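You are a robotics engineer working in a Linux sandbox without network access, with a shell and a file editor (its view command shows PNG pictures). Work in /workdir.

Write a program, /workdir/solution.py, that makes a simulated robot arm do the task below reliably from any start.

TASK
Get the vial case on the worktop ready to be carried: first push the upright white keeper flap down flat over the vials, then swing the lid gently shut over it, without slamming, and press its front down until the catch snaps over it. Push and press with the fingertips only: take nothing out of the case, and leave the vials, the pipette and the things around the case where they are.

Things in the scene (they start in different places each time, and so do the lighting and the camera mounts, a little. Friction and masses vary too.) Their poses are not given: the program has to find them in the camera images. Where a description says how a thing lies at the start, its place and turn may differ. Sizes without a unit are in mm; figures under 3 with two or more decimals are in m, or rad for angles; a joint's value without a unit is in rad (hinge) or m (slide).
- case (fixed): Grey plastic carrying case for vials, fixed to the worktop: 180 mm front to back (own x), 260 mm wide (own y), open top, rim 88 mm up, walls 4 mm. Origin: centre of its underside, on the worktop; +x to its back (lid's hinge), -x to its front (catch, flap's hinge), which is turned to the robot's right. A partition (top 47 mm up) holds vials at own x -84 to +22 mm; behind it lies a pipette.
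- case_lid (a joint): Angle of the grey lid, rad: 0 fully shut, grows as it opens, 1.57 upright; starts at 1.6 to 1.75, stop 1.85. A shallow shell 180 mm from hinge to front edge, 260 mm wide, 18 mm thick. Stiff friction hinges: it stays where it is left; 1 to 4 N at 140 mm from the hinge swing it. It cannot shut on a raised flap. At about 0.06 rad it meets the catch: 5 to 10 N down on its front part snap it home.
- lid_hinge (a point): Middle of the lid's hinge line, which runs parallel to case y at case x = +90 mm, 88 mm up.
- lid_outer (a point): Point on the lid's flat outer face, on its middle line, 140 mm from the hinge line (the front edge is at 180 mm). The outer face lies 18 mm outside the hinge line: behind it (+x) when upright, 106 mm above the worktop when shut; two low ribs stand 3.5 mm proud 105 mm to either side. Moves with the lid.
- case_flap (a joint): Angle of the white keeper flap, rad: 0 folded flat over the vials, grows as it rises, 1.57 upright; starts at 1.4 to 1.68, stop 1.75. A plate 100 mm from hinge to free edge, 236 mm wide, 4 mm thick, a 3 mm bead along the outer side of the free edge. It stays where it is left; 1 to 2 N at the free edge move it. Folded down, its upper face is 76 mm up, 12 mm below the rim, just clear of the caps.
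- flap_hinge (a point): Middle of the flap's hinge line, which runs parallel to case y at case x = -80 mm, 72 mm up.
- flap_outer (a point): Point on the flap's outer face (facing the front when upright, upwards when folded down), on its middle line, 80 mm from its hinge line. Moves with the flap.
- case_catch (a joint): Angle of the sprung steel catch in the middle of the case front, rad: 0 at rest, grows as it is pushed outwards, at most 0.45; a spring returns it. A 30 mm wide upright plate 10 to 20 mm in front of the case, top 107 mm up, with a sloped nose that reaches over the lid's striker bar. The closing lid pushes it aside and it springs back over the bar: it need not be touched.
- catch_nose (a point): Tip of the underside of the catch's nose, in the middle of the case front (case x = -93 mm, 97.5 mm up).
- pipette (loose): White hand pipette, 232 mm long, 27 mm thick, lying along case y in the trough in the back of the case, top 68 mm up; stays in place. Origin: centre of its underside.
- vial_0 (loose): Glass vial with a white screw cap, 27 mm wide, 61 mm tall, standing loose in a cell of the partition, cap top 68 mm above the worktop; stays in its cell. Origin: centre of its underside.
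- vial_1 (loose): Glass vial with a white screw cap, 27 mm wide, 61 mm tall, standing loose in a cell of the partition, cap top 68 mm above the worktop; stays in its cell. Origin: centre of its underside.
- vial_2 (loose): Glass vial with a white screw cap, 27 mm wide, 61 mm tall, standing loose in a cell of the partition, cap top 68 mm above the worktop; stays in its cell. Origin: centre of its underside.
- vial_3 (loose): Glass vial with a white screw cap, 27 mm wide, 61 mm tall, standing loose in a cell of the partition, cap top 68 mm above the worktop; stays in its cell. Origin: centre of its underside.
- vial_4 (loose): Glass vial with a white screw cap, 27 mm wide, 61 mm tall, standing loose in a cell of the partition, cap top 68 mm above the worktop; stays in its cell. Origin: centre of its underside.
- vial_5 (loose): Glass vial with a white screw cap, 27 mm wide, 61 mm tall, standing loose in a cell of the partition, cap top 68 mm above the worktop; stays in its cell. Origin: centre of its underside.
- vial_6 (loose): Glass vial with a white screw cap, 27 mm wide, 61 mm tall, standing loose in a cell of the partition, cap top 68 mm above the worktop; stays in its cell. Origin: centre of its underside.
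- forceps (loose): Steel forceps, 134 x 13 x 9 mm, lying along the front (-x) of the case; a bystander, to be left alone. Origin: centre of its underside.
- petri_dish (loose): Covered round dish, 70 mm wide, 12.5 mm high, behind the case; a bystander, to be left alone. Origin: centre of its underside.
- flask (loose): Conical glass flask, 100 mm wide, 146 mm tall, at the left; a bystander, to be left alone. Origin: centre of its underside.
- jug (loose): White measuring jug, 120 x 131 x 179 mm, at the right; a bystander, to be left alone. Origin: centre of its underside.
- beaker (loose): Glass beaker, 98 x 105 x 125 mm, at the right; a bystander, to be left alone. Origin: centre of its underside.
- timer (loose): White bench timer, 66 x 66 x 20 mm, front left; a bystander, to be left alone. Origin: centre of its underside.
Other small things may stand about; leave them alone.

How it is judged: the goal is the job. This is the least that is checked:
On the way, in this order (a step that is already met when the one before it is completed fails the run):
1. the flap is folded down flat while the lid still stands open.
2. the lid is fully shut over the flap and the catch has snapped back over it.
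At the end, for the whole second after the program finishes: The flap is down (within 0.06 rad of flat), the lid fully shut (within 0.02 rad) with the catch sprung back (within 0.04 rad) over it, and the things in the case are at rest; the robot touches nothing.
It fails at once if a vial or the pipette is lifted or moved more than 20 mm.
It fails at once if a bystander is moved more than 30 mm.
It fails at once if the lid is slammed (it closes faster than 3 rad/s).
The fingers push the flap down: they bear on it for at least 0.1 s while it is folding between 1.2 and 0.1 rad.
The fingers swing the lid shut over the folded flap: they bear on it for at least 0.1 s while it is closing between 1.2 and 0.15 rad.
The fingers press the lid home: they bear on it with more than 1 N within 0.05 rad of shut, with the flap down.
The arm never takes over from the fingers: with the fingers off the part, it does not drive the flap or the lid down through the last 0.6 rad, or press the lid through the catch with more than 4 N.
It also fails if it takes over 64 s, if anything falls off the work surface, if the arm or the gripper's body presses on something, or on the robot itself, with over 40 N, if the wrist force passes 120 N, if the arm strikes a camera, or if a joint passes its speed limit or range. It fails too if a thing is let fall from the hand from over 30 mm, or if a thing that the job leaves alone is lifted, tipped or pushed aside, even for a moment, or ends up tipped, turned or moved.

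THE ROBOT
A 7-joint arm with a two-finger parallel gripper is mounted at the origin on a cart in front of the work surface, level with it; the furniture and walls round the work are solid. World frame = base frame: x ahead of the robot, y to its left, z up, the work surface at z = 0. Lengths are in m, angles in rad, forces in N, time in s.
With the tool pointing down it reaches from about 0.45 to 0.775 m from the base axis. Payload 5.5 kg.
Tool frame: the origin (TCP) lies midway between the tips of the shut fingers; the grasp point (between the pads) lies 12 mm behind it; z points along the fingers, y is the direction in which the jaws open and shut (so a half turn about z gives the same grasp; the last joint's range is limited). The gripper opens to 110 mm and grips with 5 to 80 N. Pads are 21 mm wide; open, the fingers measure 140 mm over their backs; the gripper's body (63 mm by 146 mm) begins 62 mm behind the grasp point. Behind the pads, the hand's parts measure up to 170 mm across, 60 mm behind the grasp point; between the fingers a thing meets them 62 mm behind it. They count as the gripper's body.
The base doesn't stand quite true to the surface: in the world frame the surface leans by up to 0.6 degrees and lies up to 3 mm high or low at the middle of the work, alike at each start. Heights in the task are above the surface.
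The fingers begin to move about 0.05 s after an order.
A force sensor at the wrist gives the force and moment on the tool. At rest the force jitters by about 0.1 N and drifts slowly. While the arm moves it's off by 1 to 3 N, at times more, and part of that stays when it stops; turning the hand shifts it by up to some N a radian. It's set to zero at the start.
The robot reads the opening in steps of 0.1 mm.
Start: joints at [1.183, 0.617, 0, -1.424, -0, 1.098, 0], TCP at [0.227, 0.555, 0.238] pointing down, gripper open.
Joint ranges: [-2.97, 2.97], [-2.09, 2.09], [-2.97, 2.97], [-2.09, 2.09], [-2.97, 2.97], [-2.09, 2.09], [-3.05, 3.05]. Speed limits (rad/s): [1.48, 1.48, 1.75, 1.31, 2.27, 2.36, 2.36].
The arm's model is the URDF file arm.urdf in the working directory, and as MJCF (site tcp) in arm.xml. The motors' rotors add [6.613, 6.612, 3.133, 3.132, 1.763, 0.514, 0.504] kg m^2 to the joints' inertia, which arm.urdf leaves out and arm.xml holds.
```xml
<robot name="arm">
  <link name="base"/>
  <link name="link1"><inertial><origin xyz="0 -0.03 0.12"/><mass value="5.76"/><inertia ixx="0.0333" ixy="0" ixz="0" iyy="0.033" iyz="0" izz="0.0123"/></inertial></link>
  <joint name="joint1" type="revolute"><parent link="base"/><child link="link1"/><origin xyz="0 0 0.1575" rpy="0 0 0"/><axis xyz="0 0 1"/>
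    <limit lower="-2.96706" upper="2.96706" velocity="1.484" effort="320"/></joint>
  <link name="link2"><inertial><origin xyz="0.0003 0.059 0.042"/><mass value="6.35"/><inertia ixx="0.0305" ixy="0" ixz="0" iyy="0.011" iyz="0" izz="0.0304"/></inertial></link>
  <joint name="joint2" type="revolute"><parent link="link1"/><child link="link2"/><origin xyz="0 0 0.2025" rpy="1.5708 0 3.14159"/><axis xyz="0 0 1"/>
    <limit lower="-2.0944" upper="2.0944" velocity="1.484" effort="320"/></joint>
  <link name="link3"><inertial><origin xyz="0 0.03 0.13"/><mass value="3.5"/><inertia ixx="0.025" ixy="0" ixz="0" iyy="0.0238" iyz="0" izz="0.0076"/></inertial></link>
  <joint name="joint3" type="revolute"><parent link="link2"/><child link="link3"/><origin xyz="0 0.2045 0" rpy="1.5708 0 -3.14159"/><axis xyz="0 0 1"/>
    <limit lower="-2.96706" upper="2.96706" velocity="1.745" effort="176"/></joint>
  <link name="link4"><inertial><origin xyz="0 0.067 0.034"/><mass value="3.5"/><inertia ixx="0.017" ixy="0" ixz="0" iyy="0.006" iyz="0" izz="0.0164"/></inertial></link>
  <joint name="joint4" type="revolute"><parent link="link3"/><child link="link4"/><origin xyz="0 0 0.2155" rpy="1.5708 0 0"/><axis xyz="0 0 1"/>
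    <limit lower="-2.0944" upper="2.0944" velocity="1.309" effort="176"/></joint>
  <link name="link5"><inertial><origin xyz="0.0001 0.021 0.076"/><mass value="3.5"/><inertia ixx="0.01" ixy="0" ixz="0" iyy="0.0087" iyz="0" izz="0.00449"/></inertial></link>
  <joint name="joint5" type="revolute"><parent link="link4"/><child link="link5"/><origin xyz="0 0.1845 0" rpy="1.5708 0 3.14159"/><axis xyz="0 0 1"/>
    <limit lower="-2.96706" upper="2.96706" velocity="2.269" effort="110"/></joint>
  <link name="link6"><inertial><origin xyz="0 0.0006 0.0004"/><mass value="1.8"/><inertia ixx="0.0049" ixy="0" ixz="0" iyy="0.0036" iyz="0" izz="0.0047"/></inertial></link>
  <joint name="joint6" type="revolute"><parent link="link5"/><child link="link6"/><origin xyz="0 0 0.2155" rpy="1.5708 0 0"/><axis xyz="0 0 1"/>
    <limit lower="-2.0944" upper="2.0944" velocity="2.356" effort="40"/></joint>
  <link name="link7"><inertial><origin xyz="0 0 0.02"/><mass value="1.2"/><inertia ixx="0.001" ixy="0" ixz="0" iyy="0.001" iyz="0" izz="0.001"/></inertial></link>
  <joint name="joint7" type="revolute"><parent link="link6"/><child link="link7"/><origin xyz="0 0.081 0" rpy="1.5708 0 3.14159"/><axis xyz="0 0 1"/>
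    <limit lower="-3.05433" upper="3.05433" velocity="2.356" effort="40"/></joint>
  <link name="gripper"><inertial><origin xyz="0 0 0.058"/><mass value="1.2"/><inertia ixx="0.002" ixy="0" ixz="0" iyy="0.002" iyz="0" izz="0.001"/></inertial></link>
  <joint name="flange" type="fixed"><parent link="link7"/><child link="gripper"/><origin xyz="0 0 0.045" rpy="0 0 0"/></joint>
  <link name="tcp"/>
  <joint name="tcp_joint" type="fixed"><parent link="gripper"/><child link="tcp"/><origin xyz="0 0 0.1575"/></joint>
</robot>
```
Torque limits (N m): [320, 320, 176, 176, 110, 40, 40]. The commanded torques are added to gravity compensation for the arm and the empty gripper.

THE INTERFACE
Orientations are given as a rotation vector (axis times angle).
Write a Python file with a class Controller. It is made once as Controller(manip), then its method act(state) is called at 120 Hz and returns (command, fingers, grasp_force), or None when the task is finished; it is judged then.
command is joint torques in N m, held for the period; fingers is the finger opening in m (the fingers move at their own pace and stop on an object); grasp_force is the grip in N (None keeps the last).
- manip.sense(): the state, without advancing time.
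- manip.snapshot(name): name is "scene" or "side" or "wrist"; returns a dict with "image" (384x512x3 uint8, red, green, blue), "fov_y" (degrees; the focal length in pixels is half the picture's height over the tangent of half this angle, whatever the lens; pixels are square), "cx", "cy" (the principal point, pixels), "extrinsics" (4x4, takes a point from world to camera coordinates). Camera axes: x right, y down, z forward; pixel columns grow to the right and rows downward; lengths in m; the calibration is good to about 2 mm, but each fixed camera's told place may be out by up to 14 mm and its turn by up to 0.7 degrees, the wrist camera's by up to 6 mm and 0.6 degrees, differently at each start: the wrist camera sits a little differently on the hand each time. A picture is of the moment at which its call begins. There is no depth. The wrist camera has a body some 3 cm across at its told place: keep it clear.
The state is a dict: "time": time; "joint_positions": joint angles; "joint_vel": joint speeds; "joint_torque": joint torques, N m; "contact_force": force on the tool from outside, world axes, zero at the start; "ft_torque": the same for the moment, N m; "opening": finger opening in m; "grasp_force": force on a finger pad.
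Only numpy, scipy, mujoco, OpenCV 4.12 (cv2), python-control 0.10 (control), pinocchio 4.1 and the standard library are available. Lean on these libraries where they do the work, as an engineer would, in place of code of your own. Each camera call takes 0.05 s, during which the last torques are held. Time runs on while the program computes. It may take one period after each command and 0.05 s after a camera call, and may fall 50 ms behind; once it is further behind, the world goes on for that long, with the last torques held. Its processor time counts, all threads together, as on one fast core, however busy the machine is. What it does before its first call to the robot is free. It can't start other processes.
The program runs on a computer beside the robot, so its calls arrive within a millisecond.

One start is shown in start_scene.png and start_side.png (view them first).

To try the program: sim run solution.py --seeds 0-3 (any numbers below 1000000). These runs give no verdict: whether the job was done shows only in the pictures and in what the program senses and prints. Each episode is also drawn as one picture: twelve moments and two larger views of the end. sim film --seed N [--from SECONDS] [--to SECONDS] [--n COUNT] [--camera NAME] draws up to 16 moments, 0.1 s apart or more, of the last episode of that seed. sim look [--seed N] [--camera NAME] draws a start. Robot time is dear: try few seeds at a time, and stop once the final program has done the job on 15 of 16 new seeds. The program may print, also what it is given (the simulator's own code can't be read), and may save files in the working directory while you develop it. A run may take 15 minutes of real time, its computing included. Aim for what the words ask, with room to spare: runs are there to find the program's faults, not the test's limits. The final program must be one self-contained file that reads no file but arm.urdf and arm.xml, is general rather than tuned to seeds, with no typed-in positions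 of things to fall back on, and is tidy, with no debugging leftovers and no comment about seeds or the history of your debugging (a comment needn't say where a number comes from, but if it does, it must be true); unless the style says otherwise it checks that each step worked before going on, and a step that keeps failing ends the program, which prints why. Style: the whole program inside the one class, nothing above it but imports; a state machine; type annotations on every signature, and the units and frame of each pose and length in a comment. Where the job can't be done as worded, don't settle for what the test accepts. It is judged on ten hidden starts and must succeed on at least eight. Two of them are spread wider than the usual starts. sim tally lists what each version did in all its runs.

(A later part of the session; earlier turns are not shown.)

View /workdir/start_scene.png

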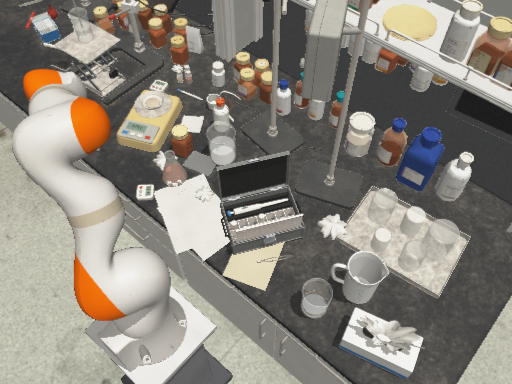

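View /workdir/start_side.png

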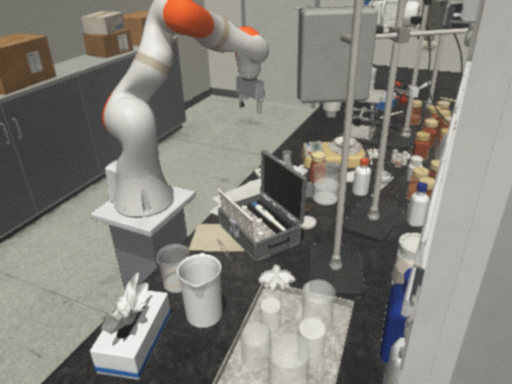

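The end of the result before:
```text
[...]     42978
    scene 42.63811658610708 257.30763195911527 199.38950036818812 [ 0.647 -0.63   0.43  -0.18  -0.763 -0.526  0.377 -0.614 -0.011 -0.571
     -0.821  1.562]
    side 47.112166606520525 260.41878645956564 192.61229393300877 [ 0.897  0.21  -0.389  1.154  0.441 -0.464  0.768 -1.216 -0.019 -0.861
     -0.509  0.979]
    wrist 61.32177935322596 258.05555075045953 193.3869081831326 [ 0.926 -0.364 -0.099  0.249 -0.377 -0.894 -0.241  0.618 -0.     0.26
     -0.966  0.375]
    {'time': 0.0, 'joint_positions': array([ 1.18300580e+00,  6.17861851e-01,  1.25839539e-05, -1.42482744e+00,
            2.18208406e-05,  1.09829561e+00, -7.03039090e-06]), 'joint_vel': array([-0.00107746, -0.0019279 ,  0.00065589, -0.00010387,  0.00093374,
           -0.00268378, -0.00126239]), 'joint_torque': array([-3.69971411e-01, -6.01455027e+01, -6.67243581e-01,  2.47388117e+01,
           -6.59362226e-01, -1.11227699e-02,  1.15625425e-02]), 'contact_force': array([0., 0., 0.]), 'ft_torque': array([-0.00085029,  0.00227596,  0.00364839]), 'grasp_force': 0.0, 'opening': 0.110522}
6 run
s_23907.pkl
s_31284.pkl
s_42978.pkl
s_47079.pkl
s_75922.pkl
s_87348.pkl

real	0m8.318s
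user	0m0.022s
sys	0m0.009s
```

```bash
cd /workdir; i=0; for h in 23907 31284 47079 75922 87348 42978; do mv data/s_$h.pkl data/start_$i.pkl; i=$((i+1)); done
cat > dev/v1.py <<'E'
import numpy as np, pickle, cv2
def K(s):
    f=192/np.tan(np.radians(s['fov_y'])/2); return np.array([[f,0,s['cx']],[0,f,s['cy']],[0,0,1]])
def proj(s,P):
    E=np.array(s['extrinsics']); c=(np.asarray(P)@E[:3,:3].T+E[:3,3])@K(s).T; return c[...,:2]/c[...,2:]
if __name__=='__main__':
  rows=[]
  for cam in('scene','side'):
    t=[]
    for i in range(6):
        s=pickle.load(open(f'data/start_{i}.pkl','rb'))[cam]
        u,v=proj(s,[.55,.03,.1]).astype(int)
        t.append(cv2.resize(s['image'][v-80:v+80,u-80:u+80,::-1],None,fx=3.2,fy=3.2,interpolation=cv2.INTER_CUBIC))
    cv2.imwrite(f'pics/crop_{cam}.png',np.vstack([np.hstack(t[:3]),np.hstack(t[3:])]))
  t=[]
  for i in range(6):
    s=pickle.load(open(f'data/start_{i}.pkl','rb'))['scene']
    Y,X=np.meshgrid(.5-np.arange(500)*.002,1.15-np.arange(450)*.002)
    uv=proj(s,np.stack([X,Y,0*X+0.0],-1)).astype(np.float32)
    im=cv2.remap(s['image'][...,::-1],uv[...,0],uv[...,1],cv2.INTER_CUBIC).copy()
    for k in range(10):
        im[25+50*k:26+50*k,::4]=(0,255,0); im[::4,50*k]=(0,255,0)
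    t.append(im)
  cv2.imwrite('pics/top.png',np.vstack([np.hstack(t[:3]),np.hstack(t[3:])]))
E
python dev/v1.py
```

View /workdir/pics/crop_scene.png

View /workdir/pics/crop_side.png

View /workdir/pics/top.png

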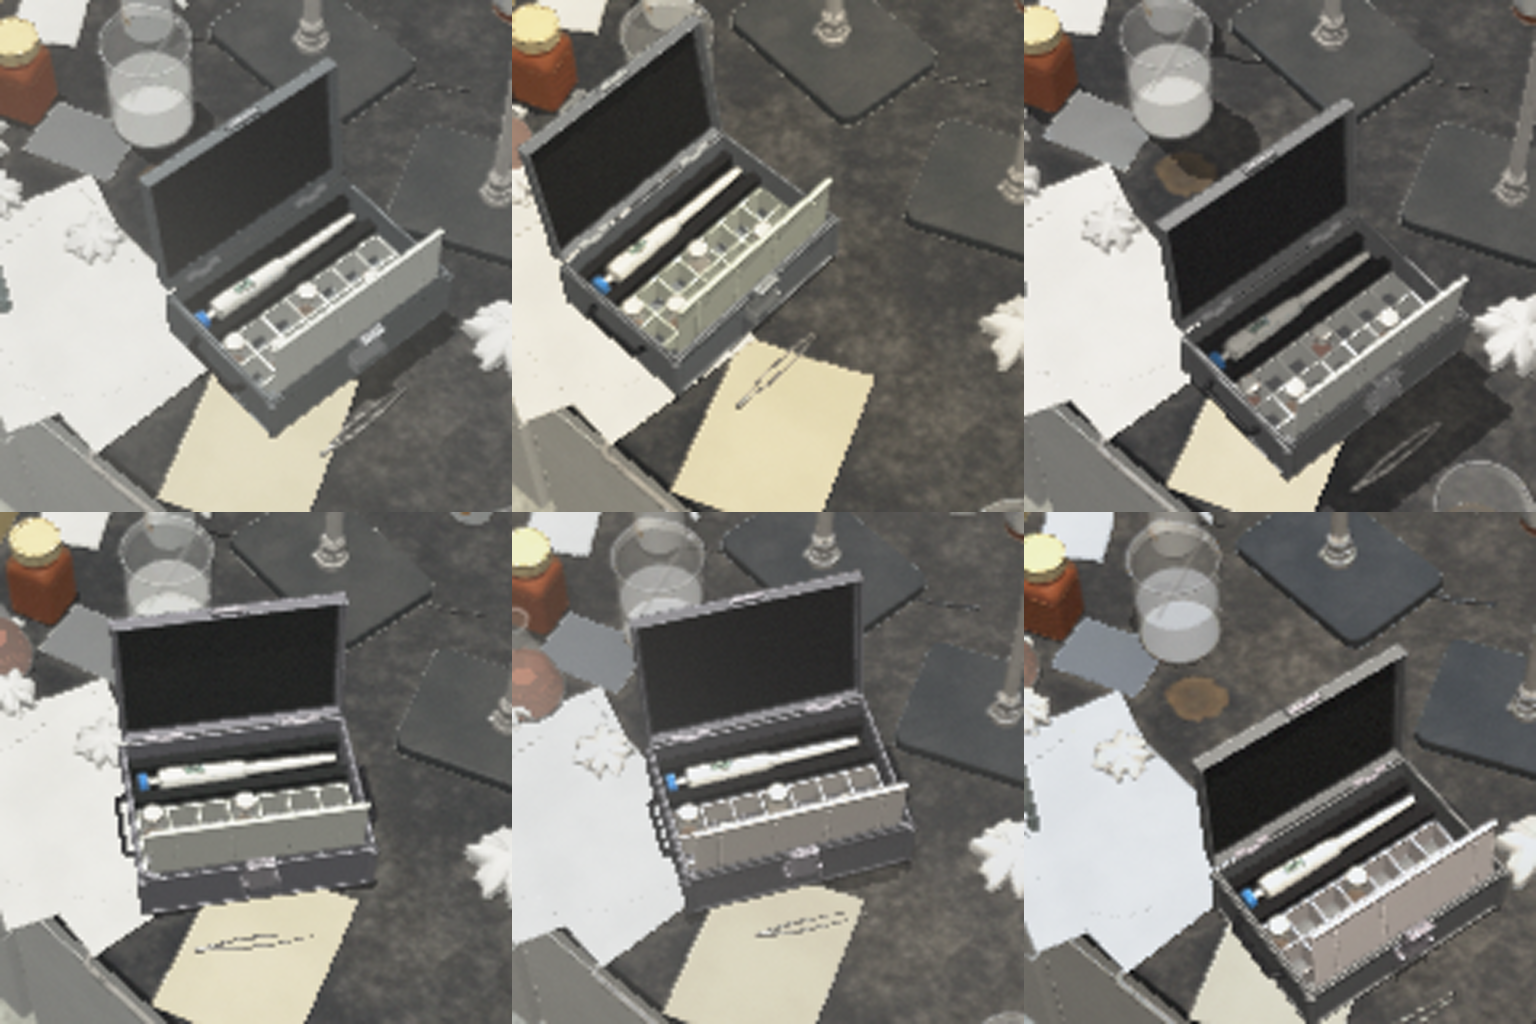

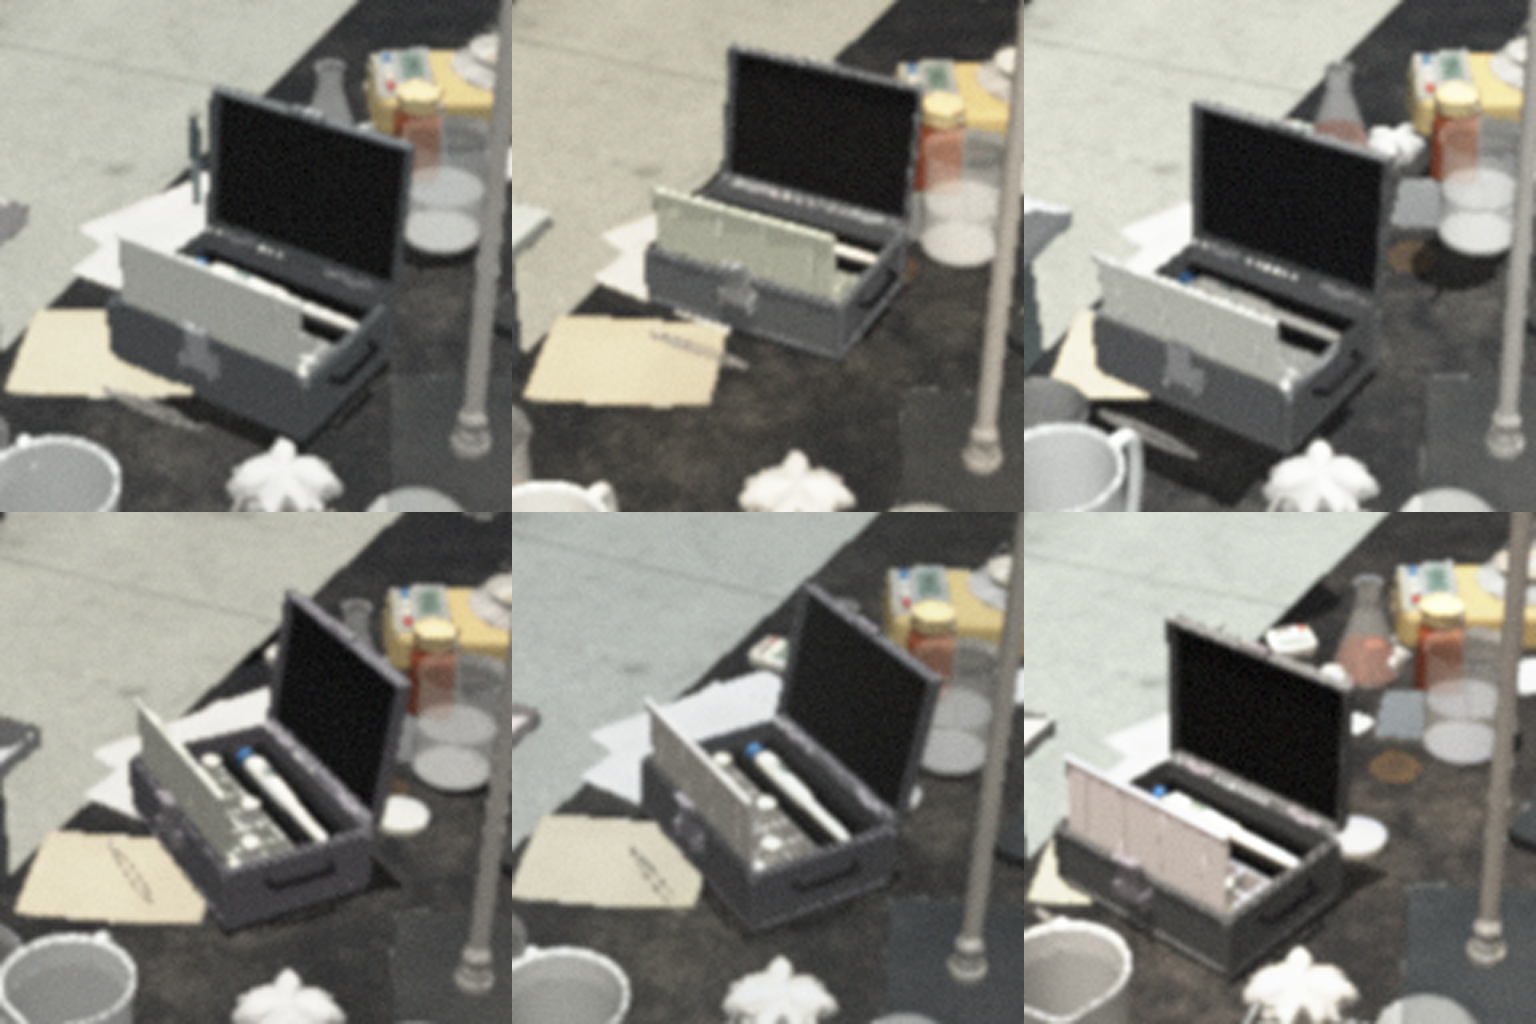

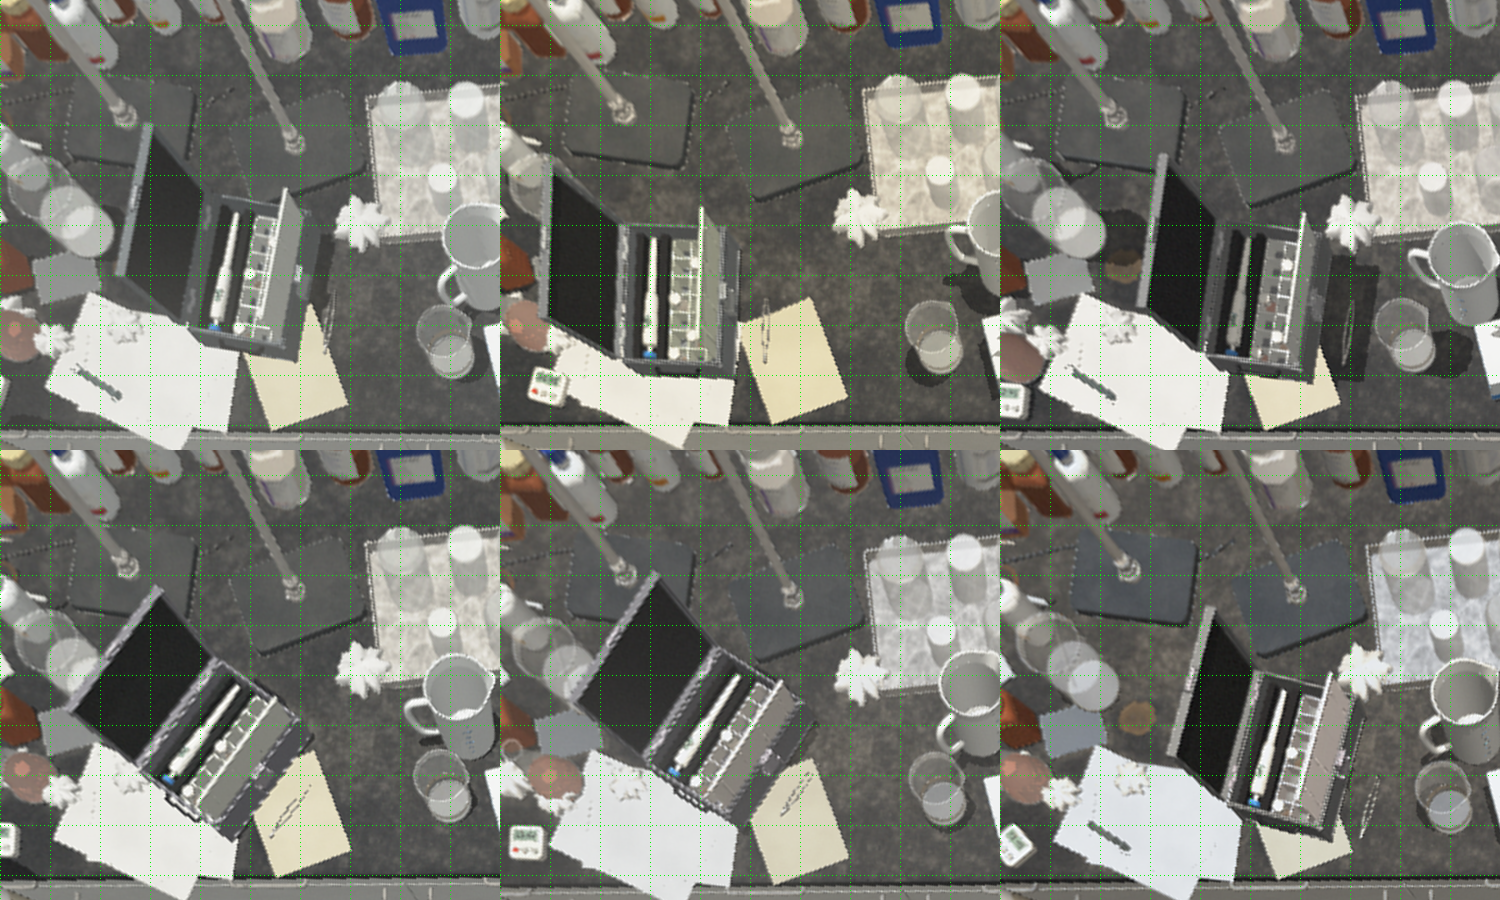

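```bash
cd /workdir; cat > dev/v2.py <<'E'
import sys; sys.path.insert(0,'dev')
from v1 import *
d=pickle.load(open('data/start_0.pkl','rb'))
a=cv2.resize(d['scene']['image'][...,::-1],None,fx=2,fy=2,interpolation=cv2.INTER_CUBIC)
b=cv2.resize(d['side']['image'][...,::-1],None,fx=2,fy=2,interpolation=cv2.INTER_CUBIC)
cv2.imwrite('pics/big.png',np.vstack([a,b]))
E
python dev/v2.py
```

View /workdir/pics/big.png

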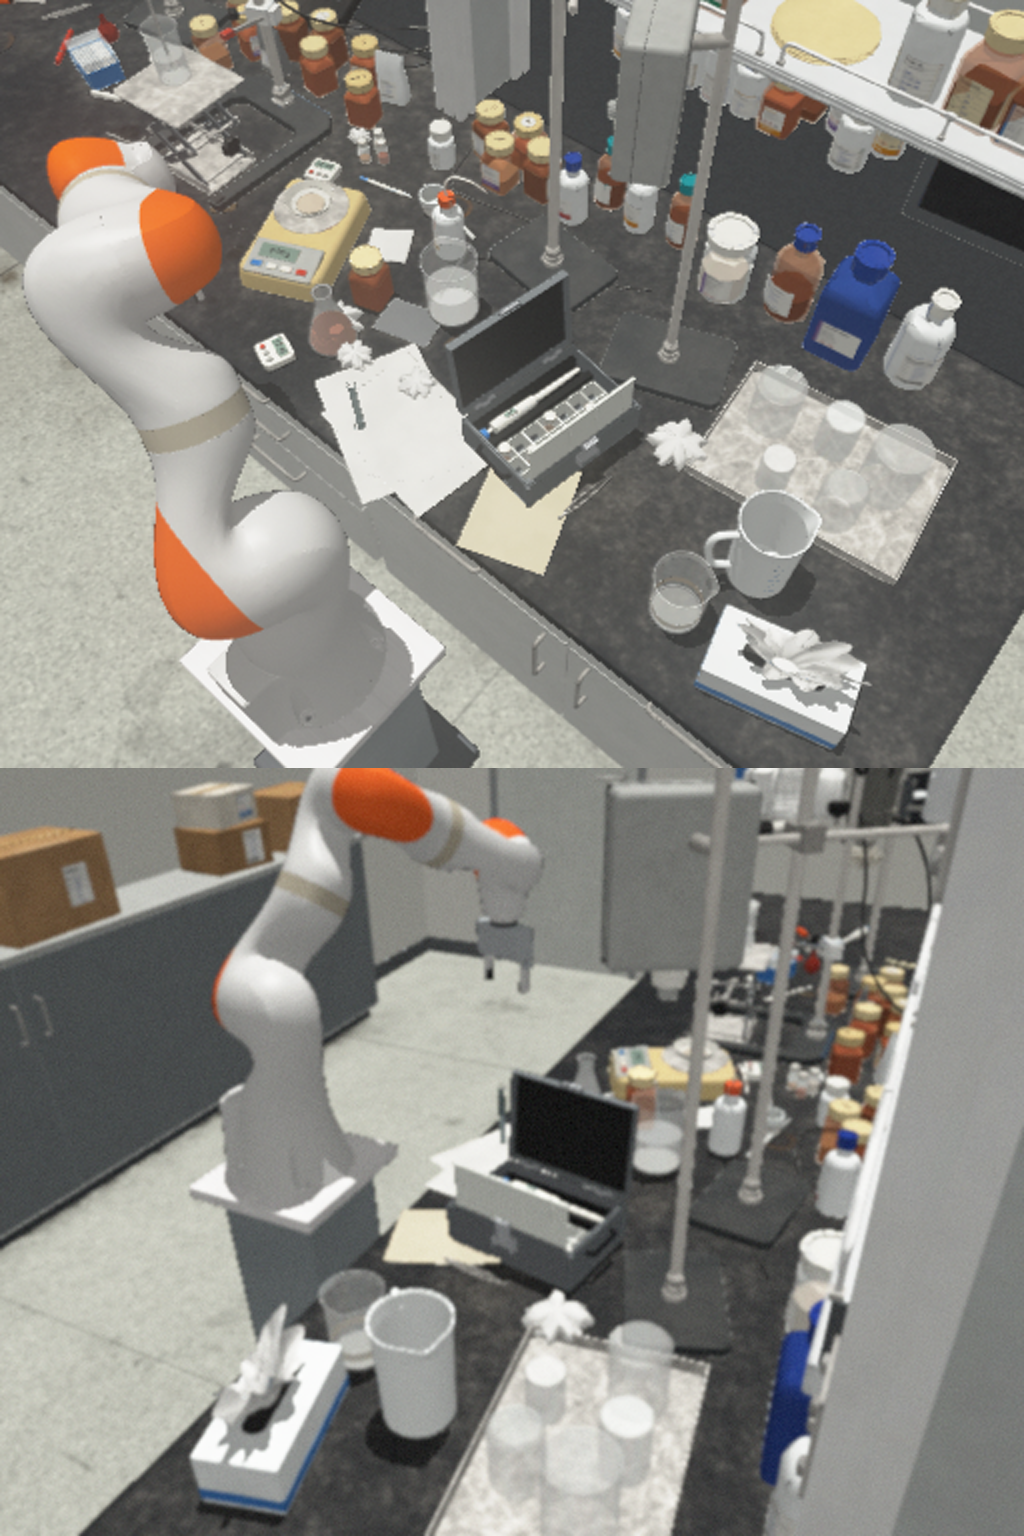

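```bash
cd /workdir; cat > dev/v3.py <<'E'
import sys; sys.path.insert(0,'dev')
from v1 import *
d=pickle.load(open('data/start_0.pkl','rb'))
P=[K(d[n])@np.array(d[n]['extrinsics'])[:3] for n in('scene','side')]
def tri(a,b):
    a=np.array(a)/2.; b=(np.array(b)-[0,768])/2.
    X=cv2.triangulatePoints(P[0],P[1],a,b).ravel(); X=X[:3]/X[3]
    print(X.round(3),(proj(d['scene'],X)-a).round(1))
tri((632,180),(607,968)); tri((640,55),(612,790)); tri((668,183),(607,968)); tri((685,55),(612,790));tri((668,183),(745,972));tri((668,352),(675,1290)); tri((552,258),(750,1195))
tri((447,343),(513,1073)); tri((566,275),(637,1107)); tri((449,255),(657,1098));tri((368,255),(641,1073))
E
python dev/v3.py
```

```text
[ 0.71  -0.068  0.553] [0.1 1.7]
[ 0.704 -0.067  0.78 ] [ 0.1 -1.6]
[ 0.726 -0.119  0.568] [0.  0.8]
[ 0.724 -0.119  0.79 ] [ 0.1 -1. ]
[ 0.856 -0.041  0.503] [  1.6 -17.6]
[ 0.847 -0.097  0.029] [-0.  -0.1]
[0.895 0.23  0.03 ] [0.  0.2]
[0.467 0.107 0.267] [0.2 1.7]
[0.717 0.055 0.264] [-0.1 -0.8]
[0.681 0.311 0.16 ] [0.1 1.2]
[0.599 0.454 0.136] [0.1 0.9]
```

```bash
cd /workdir; cat > dev/c1.py <<'E'
import sys,time; sys.path.insert(0,'dev')
from v1 import *
from scipy import ndimage
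def grid(a,b,c): return np.stack(np.meshgrid(a,b,c,indexing='ij'),-1).reshape(-1,3)
def lid(a,p): r,y,o=np.asarray(p,float).T; return np.stack([.09-r*np.cos(a)+o*np.sin(a),y,.088+r*np.sin(a)+o*np.cos(a)],-1)
def flap(a,p): r,y,o=np.asarray(p,float).T; return np.stack([-.08+r*np.cos(a)-o*np.sin(a),y,.072+r*np.sin(a)+o*np.cos(a)],-1)
L=np.linspace
parts=[(lid(1.67,grid(L(.025,.155,5),L(-.108,.108,7),[.004])),-1),
 (lid(1.67,grid([.18],L(-.12,.12,9),[.006])),.3),
 (lid(1.67,grid(L(.03,.16,4),[-.13,.13],[.0])),.0),
 (lid(1.67,grid([0],L(-.11,.11,7),[.0])),.0),
 (flap(1.54,grid(L(.04,.09,3),L(-.105,.105,8),[.004])),1),
 (grid([-.09],[-.11,-.08,-.05,.05,.08,.11],[.03,.065]),-.1)]
P=np.vstack([p for p,_ in parts]); T=np.concatenate([np.full(len(p),v,np.float32) for p,v in parts]); T-=T.mean(); T/=np.linalg.norm(T)
xs=np.arange(.35,.8,.01); ys=np.arange(-.35,.35,.01); yaws=np.radians(np.arange(20,161,4))
def vol(s):
    im=cv2.GaussianBlur(np.log(s['image'].astype(np.float32).mean(2)+10),(0,0),1.0)
    M=(K(s)@np.array(s['extrinsics'])[:3]).astype(np.float32)
    o=(grid(xs,ys,[0])@M[:,:3].T+M[:,3]).astype(np.float32); out=[]
    for a in yaws:
        R=cv2.Rodrigues(np.array([0,0,a]))[0]; q=(P@R.T@M[:,:3].T).astype(np.float32)
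        u,v,w=[o[:,None,k]+q[None,:,k] for k in range(3)]
        g=cv2.remap(im,u/w,v/w,cv2.INTER_LINEAR); g-=g.mean(1,keepdims=True)
        out.append((g@T/(np.linalg.norm(g,axis=1)+.5)).reshape(len(xs),len(ys)))
    return np.array(out)
if __name__=='__main__':
  for i in range(6):
    d=pickle.load(open(f'data/start_{i}.pkl','rb'))
    for c in('scene','side'):
        t=time.process_time();V=vol(d[c]);t=time.process_time()-t
        k=np.unravel_index(V.argmax(),V.shape); W=V.copy(); W[:,max(0,k[1]-7):k[1]+8,max(0,k[2]-7):k[2]+8]=0
        print(i,c,round(xs[k[1]],3),round(ys[k[2]],3),np.degrees(yaws[k[0]]).round(),V.max(),W.max(),round(t,2))
E
python dev/c1.py
```

```text
0 scene 0.57 -0.03 80.0 0.8471729 0.6862518 0.12
0 side 0.57 -0.02 80.0 0.9109388 0.78974086 0.14
1 scene 0.52 0.12 84.0 0.85320264 0.67455757 0.16
1 side 0.53 0.09 84.0 0.88878345 0.7490182 0.15
2 scene 0.52 -0.06 80.0 0.85569745 0.68619716 0.15
2 side 0.54 -0.07 80.0 0.9087446 0.76452225 0.13
3 scene 0.53 0.04 52.0 0.84436876 0.68898386 0.13
3 side 0.55 0.02 52.0 0.8638614 0.7220911 0.12
4 scene 0.55 0.03 56.0 0.83929026 0.6785089 0.12
4 side 0.56 0.02 56.0 0.8726418 0.7673661 0.13
5 scene 0.51 -0.11 76.0 0.86592877 0.68425494 0.13
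5 side 0.51 -0.1 76.0 0.8930638 0.7692585 0.13
```

```bash
cd /workdir; cat > dev/probe1.py <<'E'
import numpy as np, pickle, mujoco, os
from scipy.spatial.transform import Rotation as Ro
POSE={23907:(0,.57,-.025,80),31284:(1,.525,.105,84),75922:(3,.54,.03,52),42978:(5,.51,-.105,76),47079:(2,.53,-.065,80)}
class Controller:
    def __init__(s, manip):
        s.m=manip; print(os.getcwd(), globals().get('__file__'))
        s.M=mujoco.MjModel.from_xml_path('arm.xml'); s.M.opt.gravity[:]=0; s.D=mujoco.MjData(s.M); s.g=s.run(); s.q=None; s.I=np.zeros(7); s.v=np.zeros(7); s.log=[]; s.op=.11
    def fk(s,q):
        s.D.qpos[:]=q; mujoco.mj_kinematics(s.M,s.D); mujoco.mj_comPos(s.M,s.D); return s.D.site_xpos[0].copy(), s.D.site_xmat[0].reshape(3,3).copy()
    def ik(s,p,R,q,n):
        q=q.copy();J=np.zeros((6,7));fr=[0,1,3,4,5,6]
        for _ in range(n):
            a,B=s.fk(q); mujoco.mj_jacSite(s.M,s.D,J[:3],J[3:],0)
            e=np.r_[p-a,Ro.from_matrix(R@B.T).as_rotvec()]; d=np.linalg.solve(J[:,fr],e); q[fr]+=d/max(1,abs(d).max()/.2)
        return q
    def mv(s,q,T):
        q0=s.q.copy()
        for u in np.linspace(0,1,int(T*120)): s.q=q0+(q-q0)*u**3*(10-15*u+6*u*u); yield
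        for _ in range(40): yield
    def run(s):
        h=int(abs(s.m.snapshot('scene')['extrinsics'][0][3])*1e7)%100000; i,x,y,a=POSE[h]; yield
        p,R=s.fk(s.q); print(p,R)
        C=Ro.from_euler('z',a,degrees=True).as_matrix(); out=[]
        for k,(tx,ty,tz,tilt,T) in enumerate([(-.07,.03,.33,15,3),(-.17,.03,.24,25,1.5)]):
            R=C@Ro.from_euler('y',180-tilt,degrees=True).as_matrix()
            if k==0: yield from s.mv(s.ik(p*[.9,.9,0]+[0,0,.34],s.fk(s.q)[1],s.q,30),1)
            q=s.ik(C@[tx,ty,tz]+[x,y,0],R,s.q,50); print(q.round(2))
            yield from s.mv(q,T); out.append(s.m.snapshot('wrist')); yield
        pickle.dump((out,s.log),open(f'/workdir/data/w_{i}.pkl','wb'))
    def act(s, st):
        q,v=st['joint_positions'],st['joint_vel']
        if s.q is None: s.q=q.copy()
        q0=s.q.copy()
        try: next(s.g)
        except StopIteration: return None
        vd=(s.q-q0)*120; ad=(vd-s.v)*120; s.v=vd; e=q0-q; s.I+=e/120
        s.D.qpos[:]=q; s.D.qvel[:]=v; s.D.qacc[:]=ad+900*e+55*(vd-v)+3000*s.I; mujoco.mj_inverse(s.M,s.D); tau=s.D.qfrc_inverse.copy()
        s.log.append(np.r_[st['time'],e,st['contact_force'],tau,v])
        return tau,s.op,20
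E
sim run dev/probe1.py --seeds 0
```

```text
seed 0: ran (7.98 s)
  peaks (forces smoothed over 0.04 s; joint_speed as a share of its limit): {'wrist_N': 1.68, 'joint_speed': 0.63}
  printed:
    /workdir /workdir/dev/probe1.py
    [0.22678632 0.55523177 0.23702101] [[-3.78149575e-01 -9.25744488e-01  2.05141514e-04]
     [-9.25744307e-01  3.78149629e-01  5.79528074e-04]
     [-6.14069108e-04  2.92397063e-05 -9.99999811e-01]]
    [-0.3   0.41  0.   -1.53  0.27  1.25 -1.79]
    [-0.56  0.6   0.   -1.52  0.43  1.22 -2.14]
seed 0 drawn, picture: /workdir/pics/film_7_0.png
1 run
```

```bash
cd /workdir; sim run dev/probe1.py --seeds 2-3 | grep -v '^     '; cat > dev/v4.py <<'E'
import sys; sys.path.insert(0,'dev')
from v1 import *
np.set_printoptions(precision=4,suppress=True,linewidth=200)
r=[]
for i in (0,2,3):
    o,l=pickle.load(open(f'data/w_{i}.pkl','rb')); l=np.array(l)
    r.append(np.hstack([cv2.resize(s['image'][:330,:,::-1],None,fx=1.5,fy=1.5,interpolation=cv2.INTER_CUBIC) for s in o]))
print(l[::25,:18])
cv2.imwrite('pics/w.png',np.vstack(r))
E
python dev/v4.py
```

View /workdir/pics/w.png

```text
seed 2: ran (7.98 s)
  peaks (forces smoothed over 0.04 s; joint_speed as a share of its limit): {'wrist_N': 1.66, 'joint_speed': 0.67}
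  printed:
    /workdir /workdir/dev/probe1.py
    [0.22678204 0.55522896 0.23701877] [[-3.78137889e-01 -9.25749262e-01  2.02800355e-04]
    [-0.4   0.35  0.   -1.6   0.27  1.26 -1.89]
    [-0.65  0.58  0.   -1.56  0.41  1.24 -2.23]
seed 3: ran (7.98 s)
  peaks (forces smoothed over 0.04 s; joint_speed as a share of its limit): {'wrist_N': 12.61, 'joint_speed': 0.56}
  printed:
    /workdir /workdir/dev/probe1.py
    [0.22678433 0.55522941 0.23701902] [[-3.78148879e-01 -9.25744774e-01  1.99313059e-04]
    [-0.15  0.17  0.   -1.84  0.27  1.02 -1.19]
    [-0.49  0.22  0.   -2.11  0.6   0.83 -1.81]
seed 2 drawn, picture: /workdir/pics/film_9_2.png
seed 3 drawn, picture: /workdir/pics/film_9_3.png
2 run
[[    0.         0.         0.         0.         0.         0.         0.         0.         0.         0.         0.        -0.0674    -0.7494     0.0789     0.3381     0.001      0.032
     -0.    ]
 [    0.2583    -0.         0.0002     0.         0.        -0.        -0.0002     0.        -0.0131     0.7953    -1.7149     0.8635   -13.6327     0.5856    -0.3884     0.1054     0.6068
     -0.0268]
 [    0.4667     0.         0.0001     0.        -0.         0.         0.         0.        -0.2445    -1.9818    -1.1937     0.2143    -8.0065     0.08      -0.5664     0.0453     0.4131
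      0.0145]
 [    0.675      0.        -0.0003    -0.        -0.0001    -0.         0.0002    -0.        -0.3551     0.5891     0.4083     0.7291     4.2968     0.1899    -0.1544     0.0898    -0.222
     -0.0408]
 [    0.8833     0.        -0.0003    -0.        -0.0001     0.         0.0002     0.        -0.0239    -0.3711     0.43       0.2473    11.4716    -0.1321     0.7865     0.1622    -0.5039
      0.0548]
 [    1.0917    -0.         0.0001    -0.         0.0001     0.        -0.0001     0.         0.3348    -0.334     -0.7717     0.0383     0.42      -0.0751    -0.6014     0.006     -0.0569
      0.0073]
 [    1.3        0.         0.0001     0.         0.0001     0.        -0.0001    -0.        -0.2153    -0.2968    -0.7644     0.6732     1.371      0.9575    -0.0274     0.1598     0.0851
     -0.06  ]
 [    1.5083    -0.         0.0001     0.         0.0001    -0.        -0.         0.        -0.5809    -0.3895    -1.0458    -2.8557    -0.4924    -0.1651     0.0097    -0.0449    -0.0881
     -0.0864]
 [    1.7167     0.0001     0.         0.         0.        -0.         0.         0.0001    -0.4409     0.0101     0.6603    -5.743     -0.8793    -0.5641    -0.5438     0.1056    -0.0628
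     -0.3298]
 [    1.925      0.0001     0.         0.         0.        -0.        -0.         0.        -0.6187    -0.4237    -0.8382    -8.189     -1.7545    -1.0506    -1.0461     0.4785    -0.0235
     -0.5725]
 [    2.1333    -0.         0.         0.0001     0.         0.        -0.        -0.        -1.6421    -0.204      0.6188    -7.789     -1.3319    -0.4694    -0.8816     0.3064    -0.1185
     -0.5196]
 [    2.3417    -0.0001    -0.         0.        -0.         0.        -0.        -0.0001     0.6988     1.4284    -1.0999    -8.6951    -0.9104    -0.9311    -1.6808     0.2641    -0.0141
     -0.5425]
 [    2.55      -0.0001    -0.         0.        -0.         0.        -0.        -0.0001    -1.882      0.2318     0.4212    -7.9181    -2.5414    -0.3361    -0.9789     0.3525    -0.0199
     -0.4751]
 [    2.7583    -0.0001     0.         0.        -0.0001     0.        -0.        -0.0001     1.6762     1.001      0.7506    -5.6186    -0.927      0.0675    -0.6254     0.2851    -0.0267
     -0.3399]
 [    2.9667    -0.0002    -0.         0.        -0.         0.        -0.        -0.0001     1.3125    -1.3612    -2.0108    -2.5303    -2.0486     0.2924    -0.6534     0.2627    -0.0153
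     -0.3018]
 [    3.175     -0.0001    -0.         0.        -0.         0.        -0.        -0.0002     0.0582     1.5933    -1.6112     1.5553    -0.7172     0.8525    -0.5989    -0.0232     0.124
     -0.2112]
 [    3.3833    -0.         0.        -0.        -0.         0.        -0.        -0.        -0.8993    -2.2265    -0.6353     3.1491     0.062      1.3116     0.2794     0.0336     0.1073
      0.0378]
 [    3.5917    -0.        -0.        -0.        -0.        -0.         0.        -0.        -0.2003    -0.7431     0.6335     5.3624     0.0508     1.1661     0.7402    -0.0692     0.0981
      0.1636]
 [    3.8       -0.        -0.        -0.        -0.        -0.         0.         0.         0.6697     0.5759    -0.803      5.3832     0.216      1.3655     0.3973    -0.042      0.0669
      0.2786]
 [    4.0083     0.0001     0.        -0.         0.        -0.         0.         0.0001     0.2546    -1.2709     0.1384     6.3387     0.9064     1.3755     0.5072    -0.1437     0.0764
      0.3103]
 [    4.2167     0.0001    -0.        -0.0001     0.        -0.         0.         0.0002     0.6607    -0.4146    -0.3054     4.1179     1.2429     0.7388     0.3946    -0.0456    -0.0078
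      0.1137]
 [    4.425      0.0002     0.        -0.         0.        -0.         0.         0.0001    -0.518     -0.3571    -0.3001     0.0925    -0.814     -0.0988     0.2577    -0.0635     0.0558
     -0.0337]
 [    4.6333     0.0001    -0.        -0.         0.0001    -0.        -0.         0.0001    -0.7742     0.1983    -0.5054    -0.7632    -0.8314     0.0432     0.3113     0.1279    -0.0211
     -0.0607]
 [    4.8917     0.0001    -0.        -0.         0.        -0.0001     0.0001     0.0001    -0.0186     0.8766     0.0983    -3.9297     0.1538    -0.0891    -1.5015     0.843     -0.1849
     -0.5189]
 [    5.1        0.0001     0.         0.         0.0001    -0.0001     0.         0.0003     0.2791    -0.3028     0.2968    -7.936      1.7935    -0.3211    -3.4571     1.5315    -0.2444
     -0.9412]
 [    5.3083     0.         0.         0.        -0.         0.        -0.        -0.0001     1.7447    -0.4295    -0.6432    -5.2249     1.4057    -0.8176    -3.1257     1.2355    -0.2226
     -0.8861]
 [    5.5167    -0.0001    -0.         0.0001    -0.0001     0.0002    -0.0001    -0.0003    -0.1751    -0.1702    -1.1362    -1.9852    -0.8032    -0.241     -0.4626     0.627     -0.1842
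     -0.3274]
 [    5.725     -0.0002     0.         0.        -0.0002     0.0002    -0.0001    -0.0004    -1.2507    -0.277      1.5714     2.5031    -0.5182     0.6526     0.8158    -0.7304     0.0771
      0.1603]
 [    5.9333    -0.0001     0.        -0.        -0.0001     0.0001    -0.0001    -0.0002    -0.5069     0.3118    -0.2685     6.6973    -1.1259     0.7261     2.2944    -1.0706     0.2034
      0.584 ]
 [    6.1417    -0.        -0.0004    -0.0001    -0.0087     0.0002    -0.0018     0.         2.7739    -2.8295     1.853      4.1741    -5.193      0.4881  -412.3591    -0.437     -0.9164
      0.5027]
 [    6.35       0.0002    -0.0006    -0.0001    -0.0102     0.0001    -0.0023     0.0004     0.1572     0.4531    -0.319      0.3787    -0.719      0.4557  -989.9378     0.2289    -0.3509
      0.0094]
 [    6.5583     0.        -0.0005    -0.0001    -0.0102     0.0003    -0.0022     0.0002    -0.0068    -0.1876    -0.1499     0.0621     0.228     -0.146  -1200.7931     0.0883     0.0424
      0.0063]]
```

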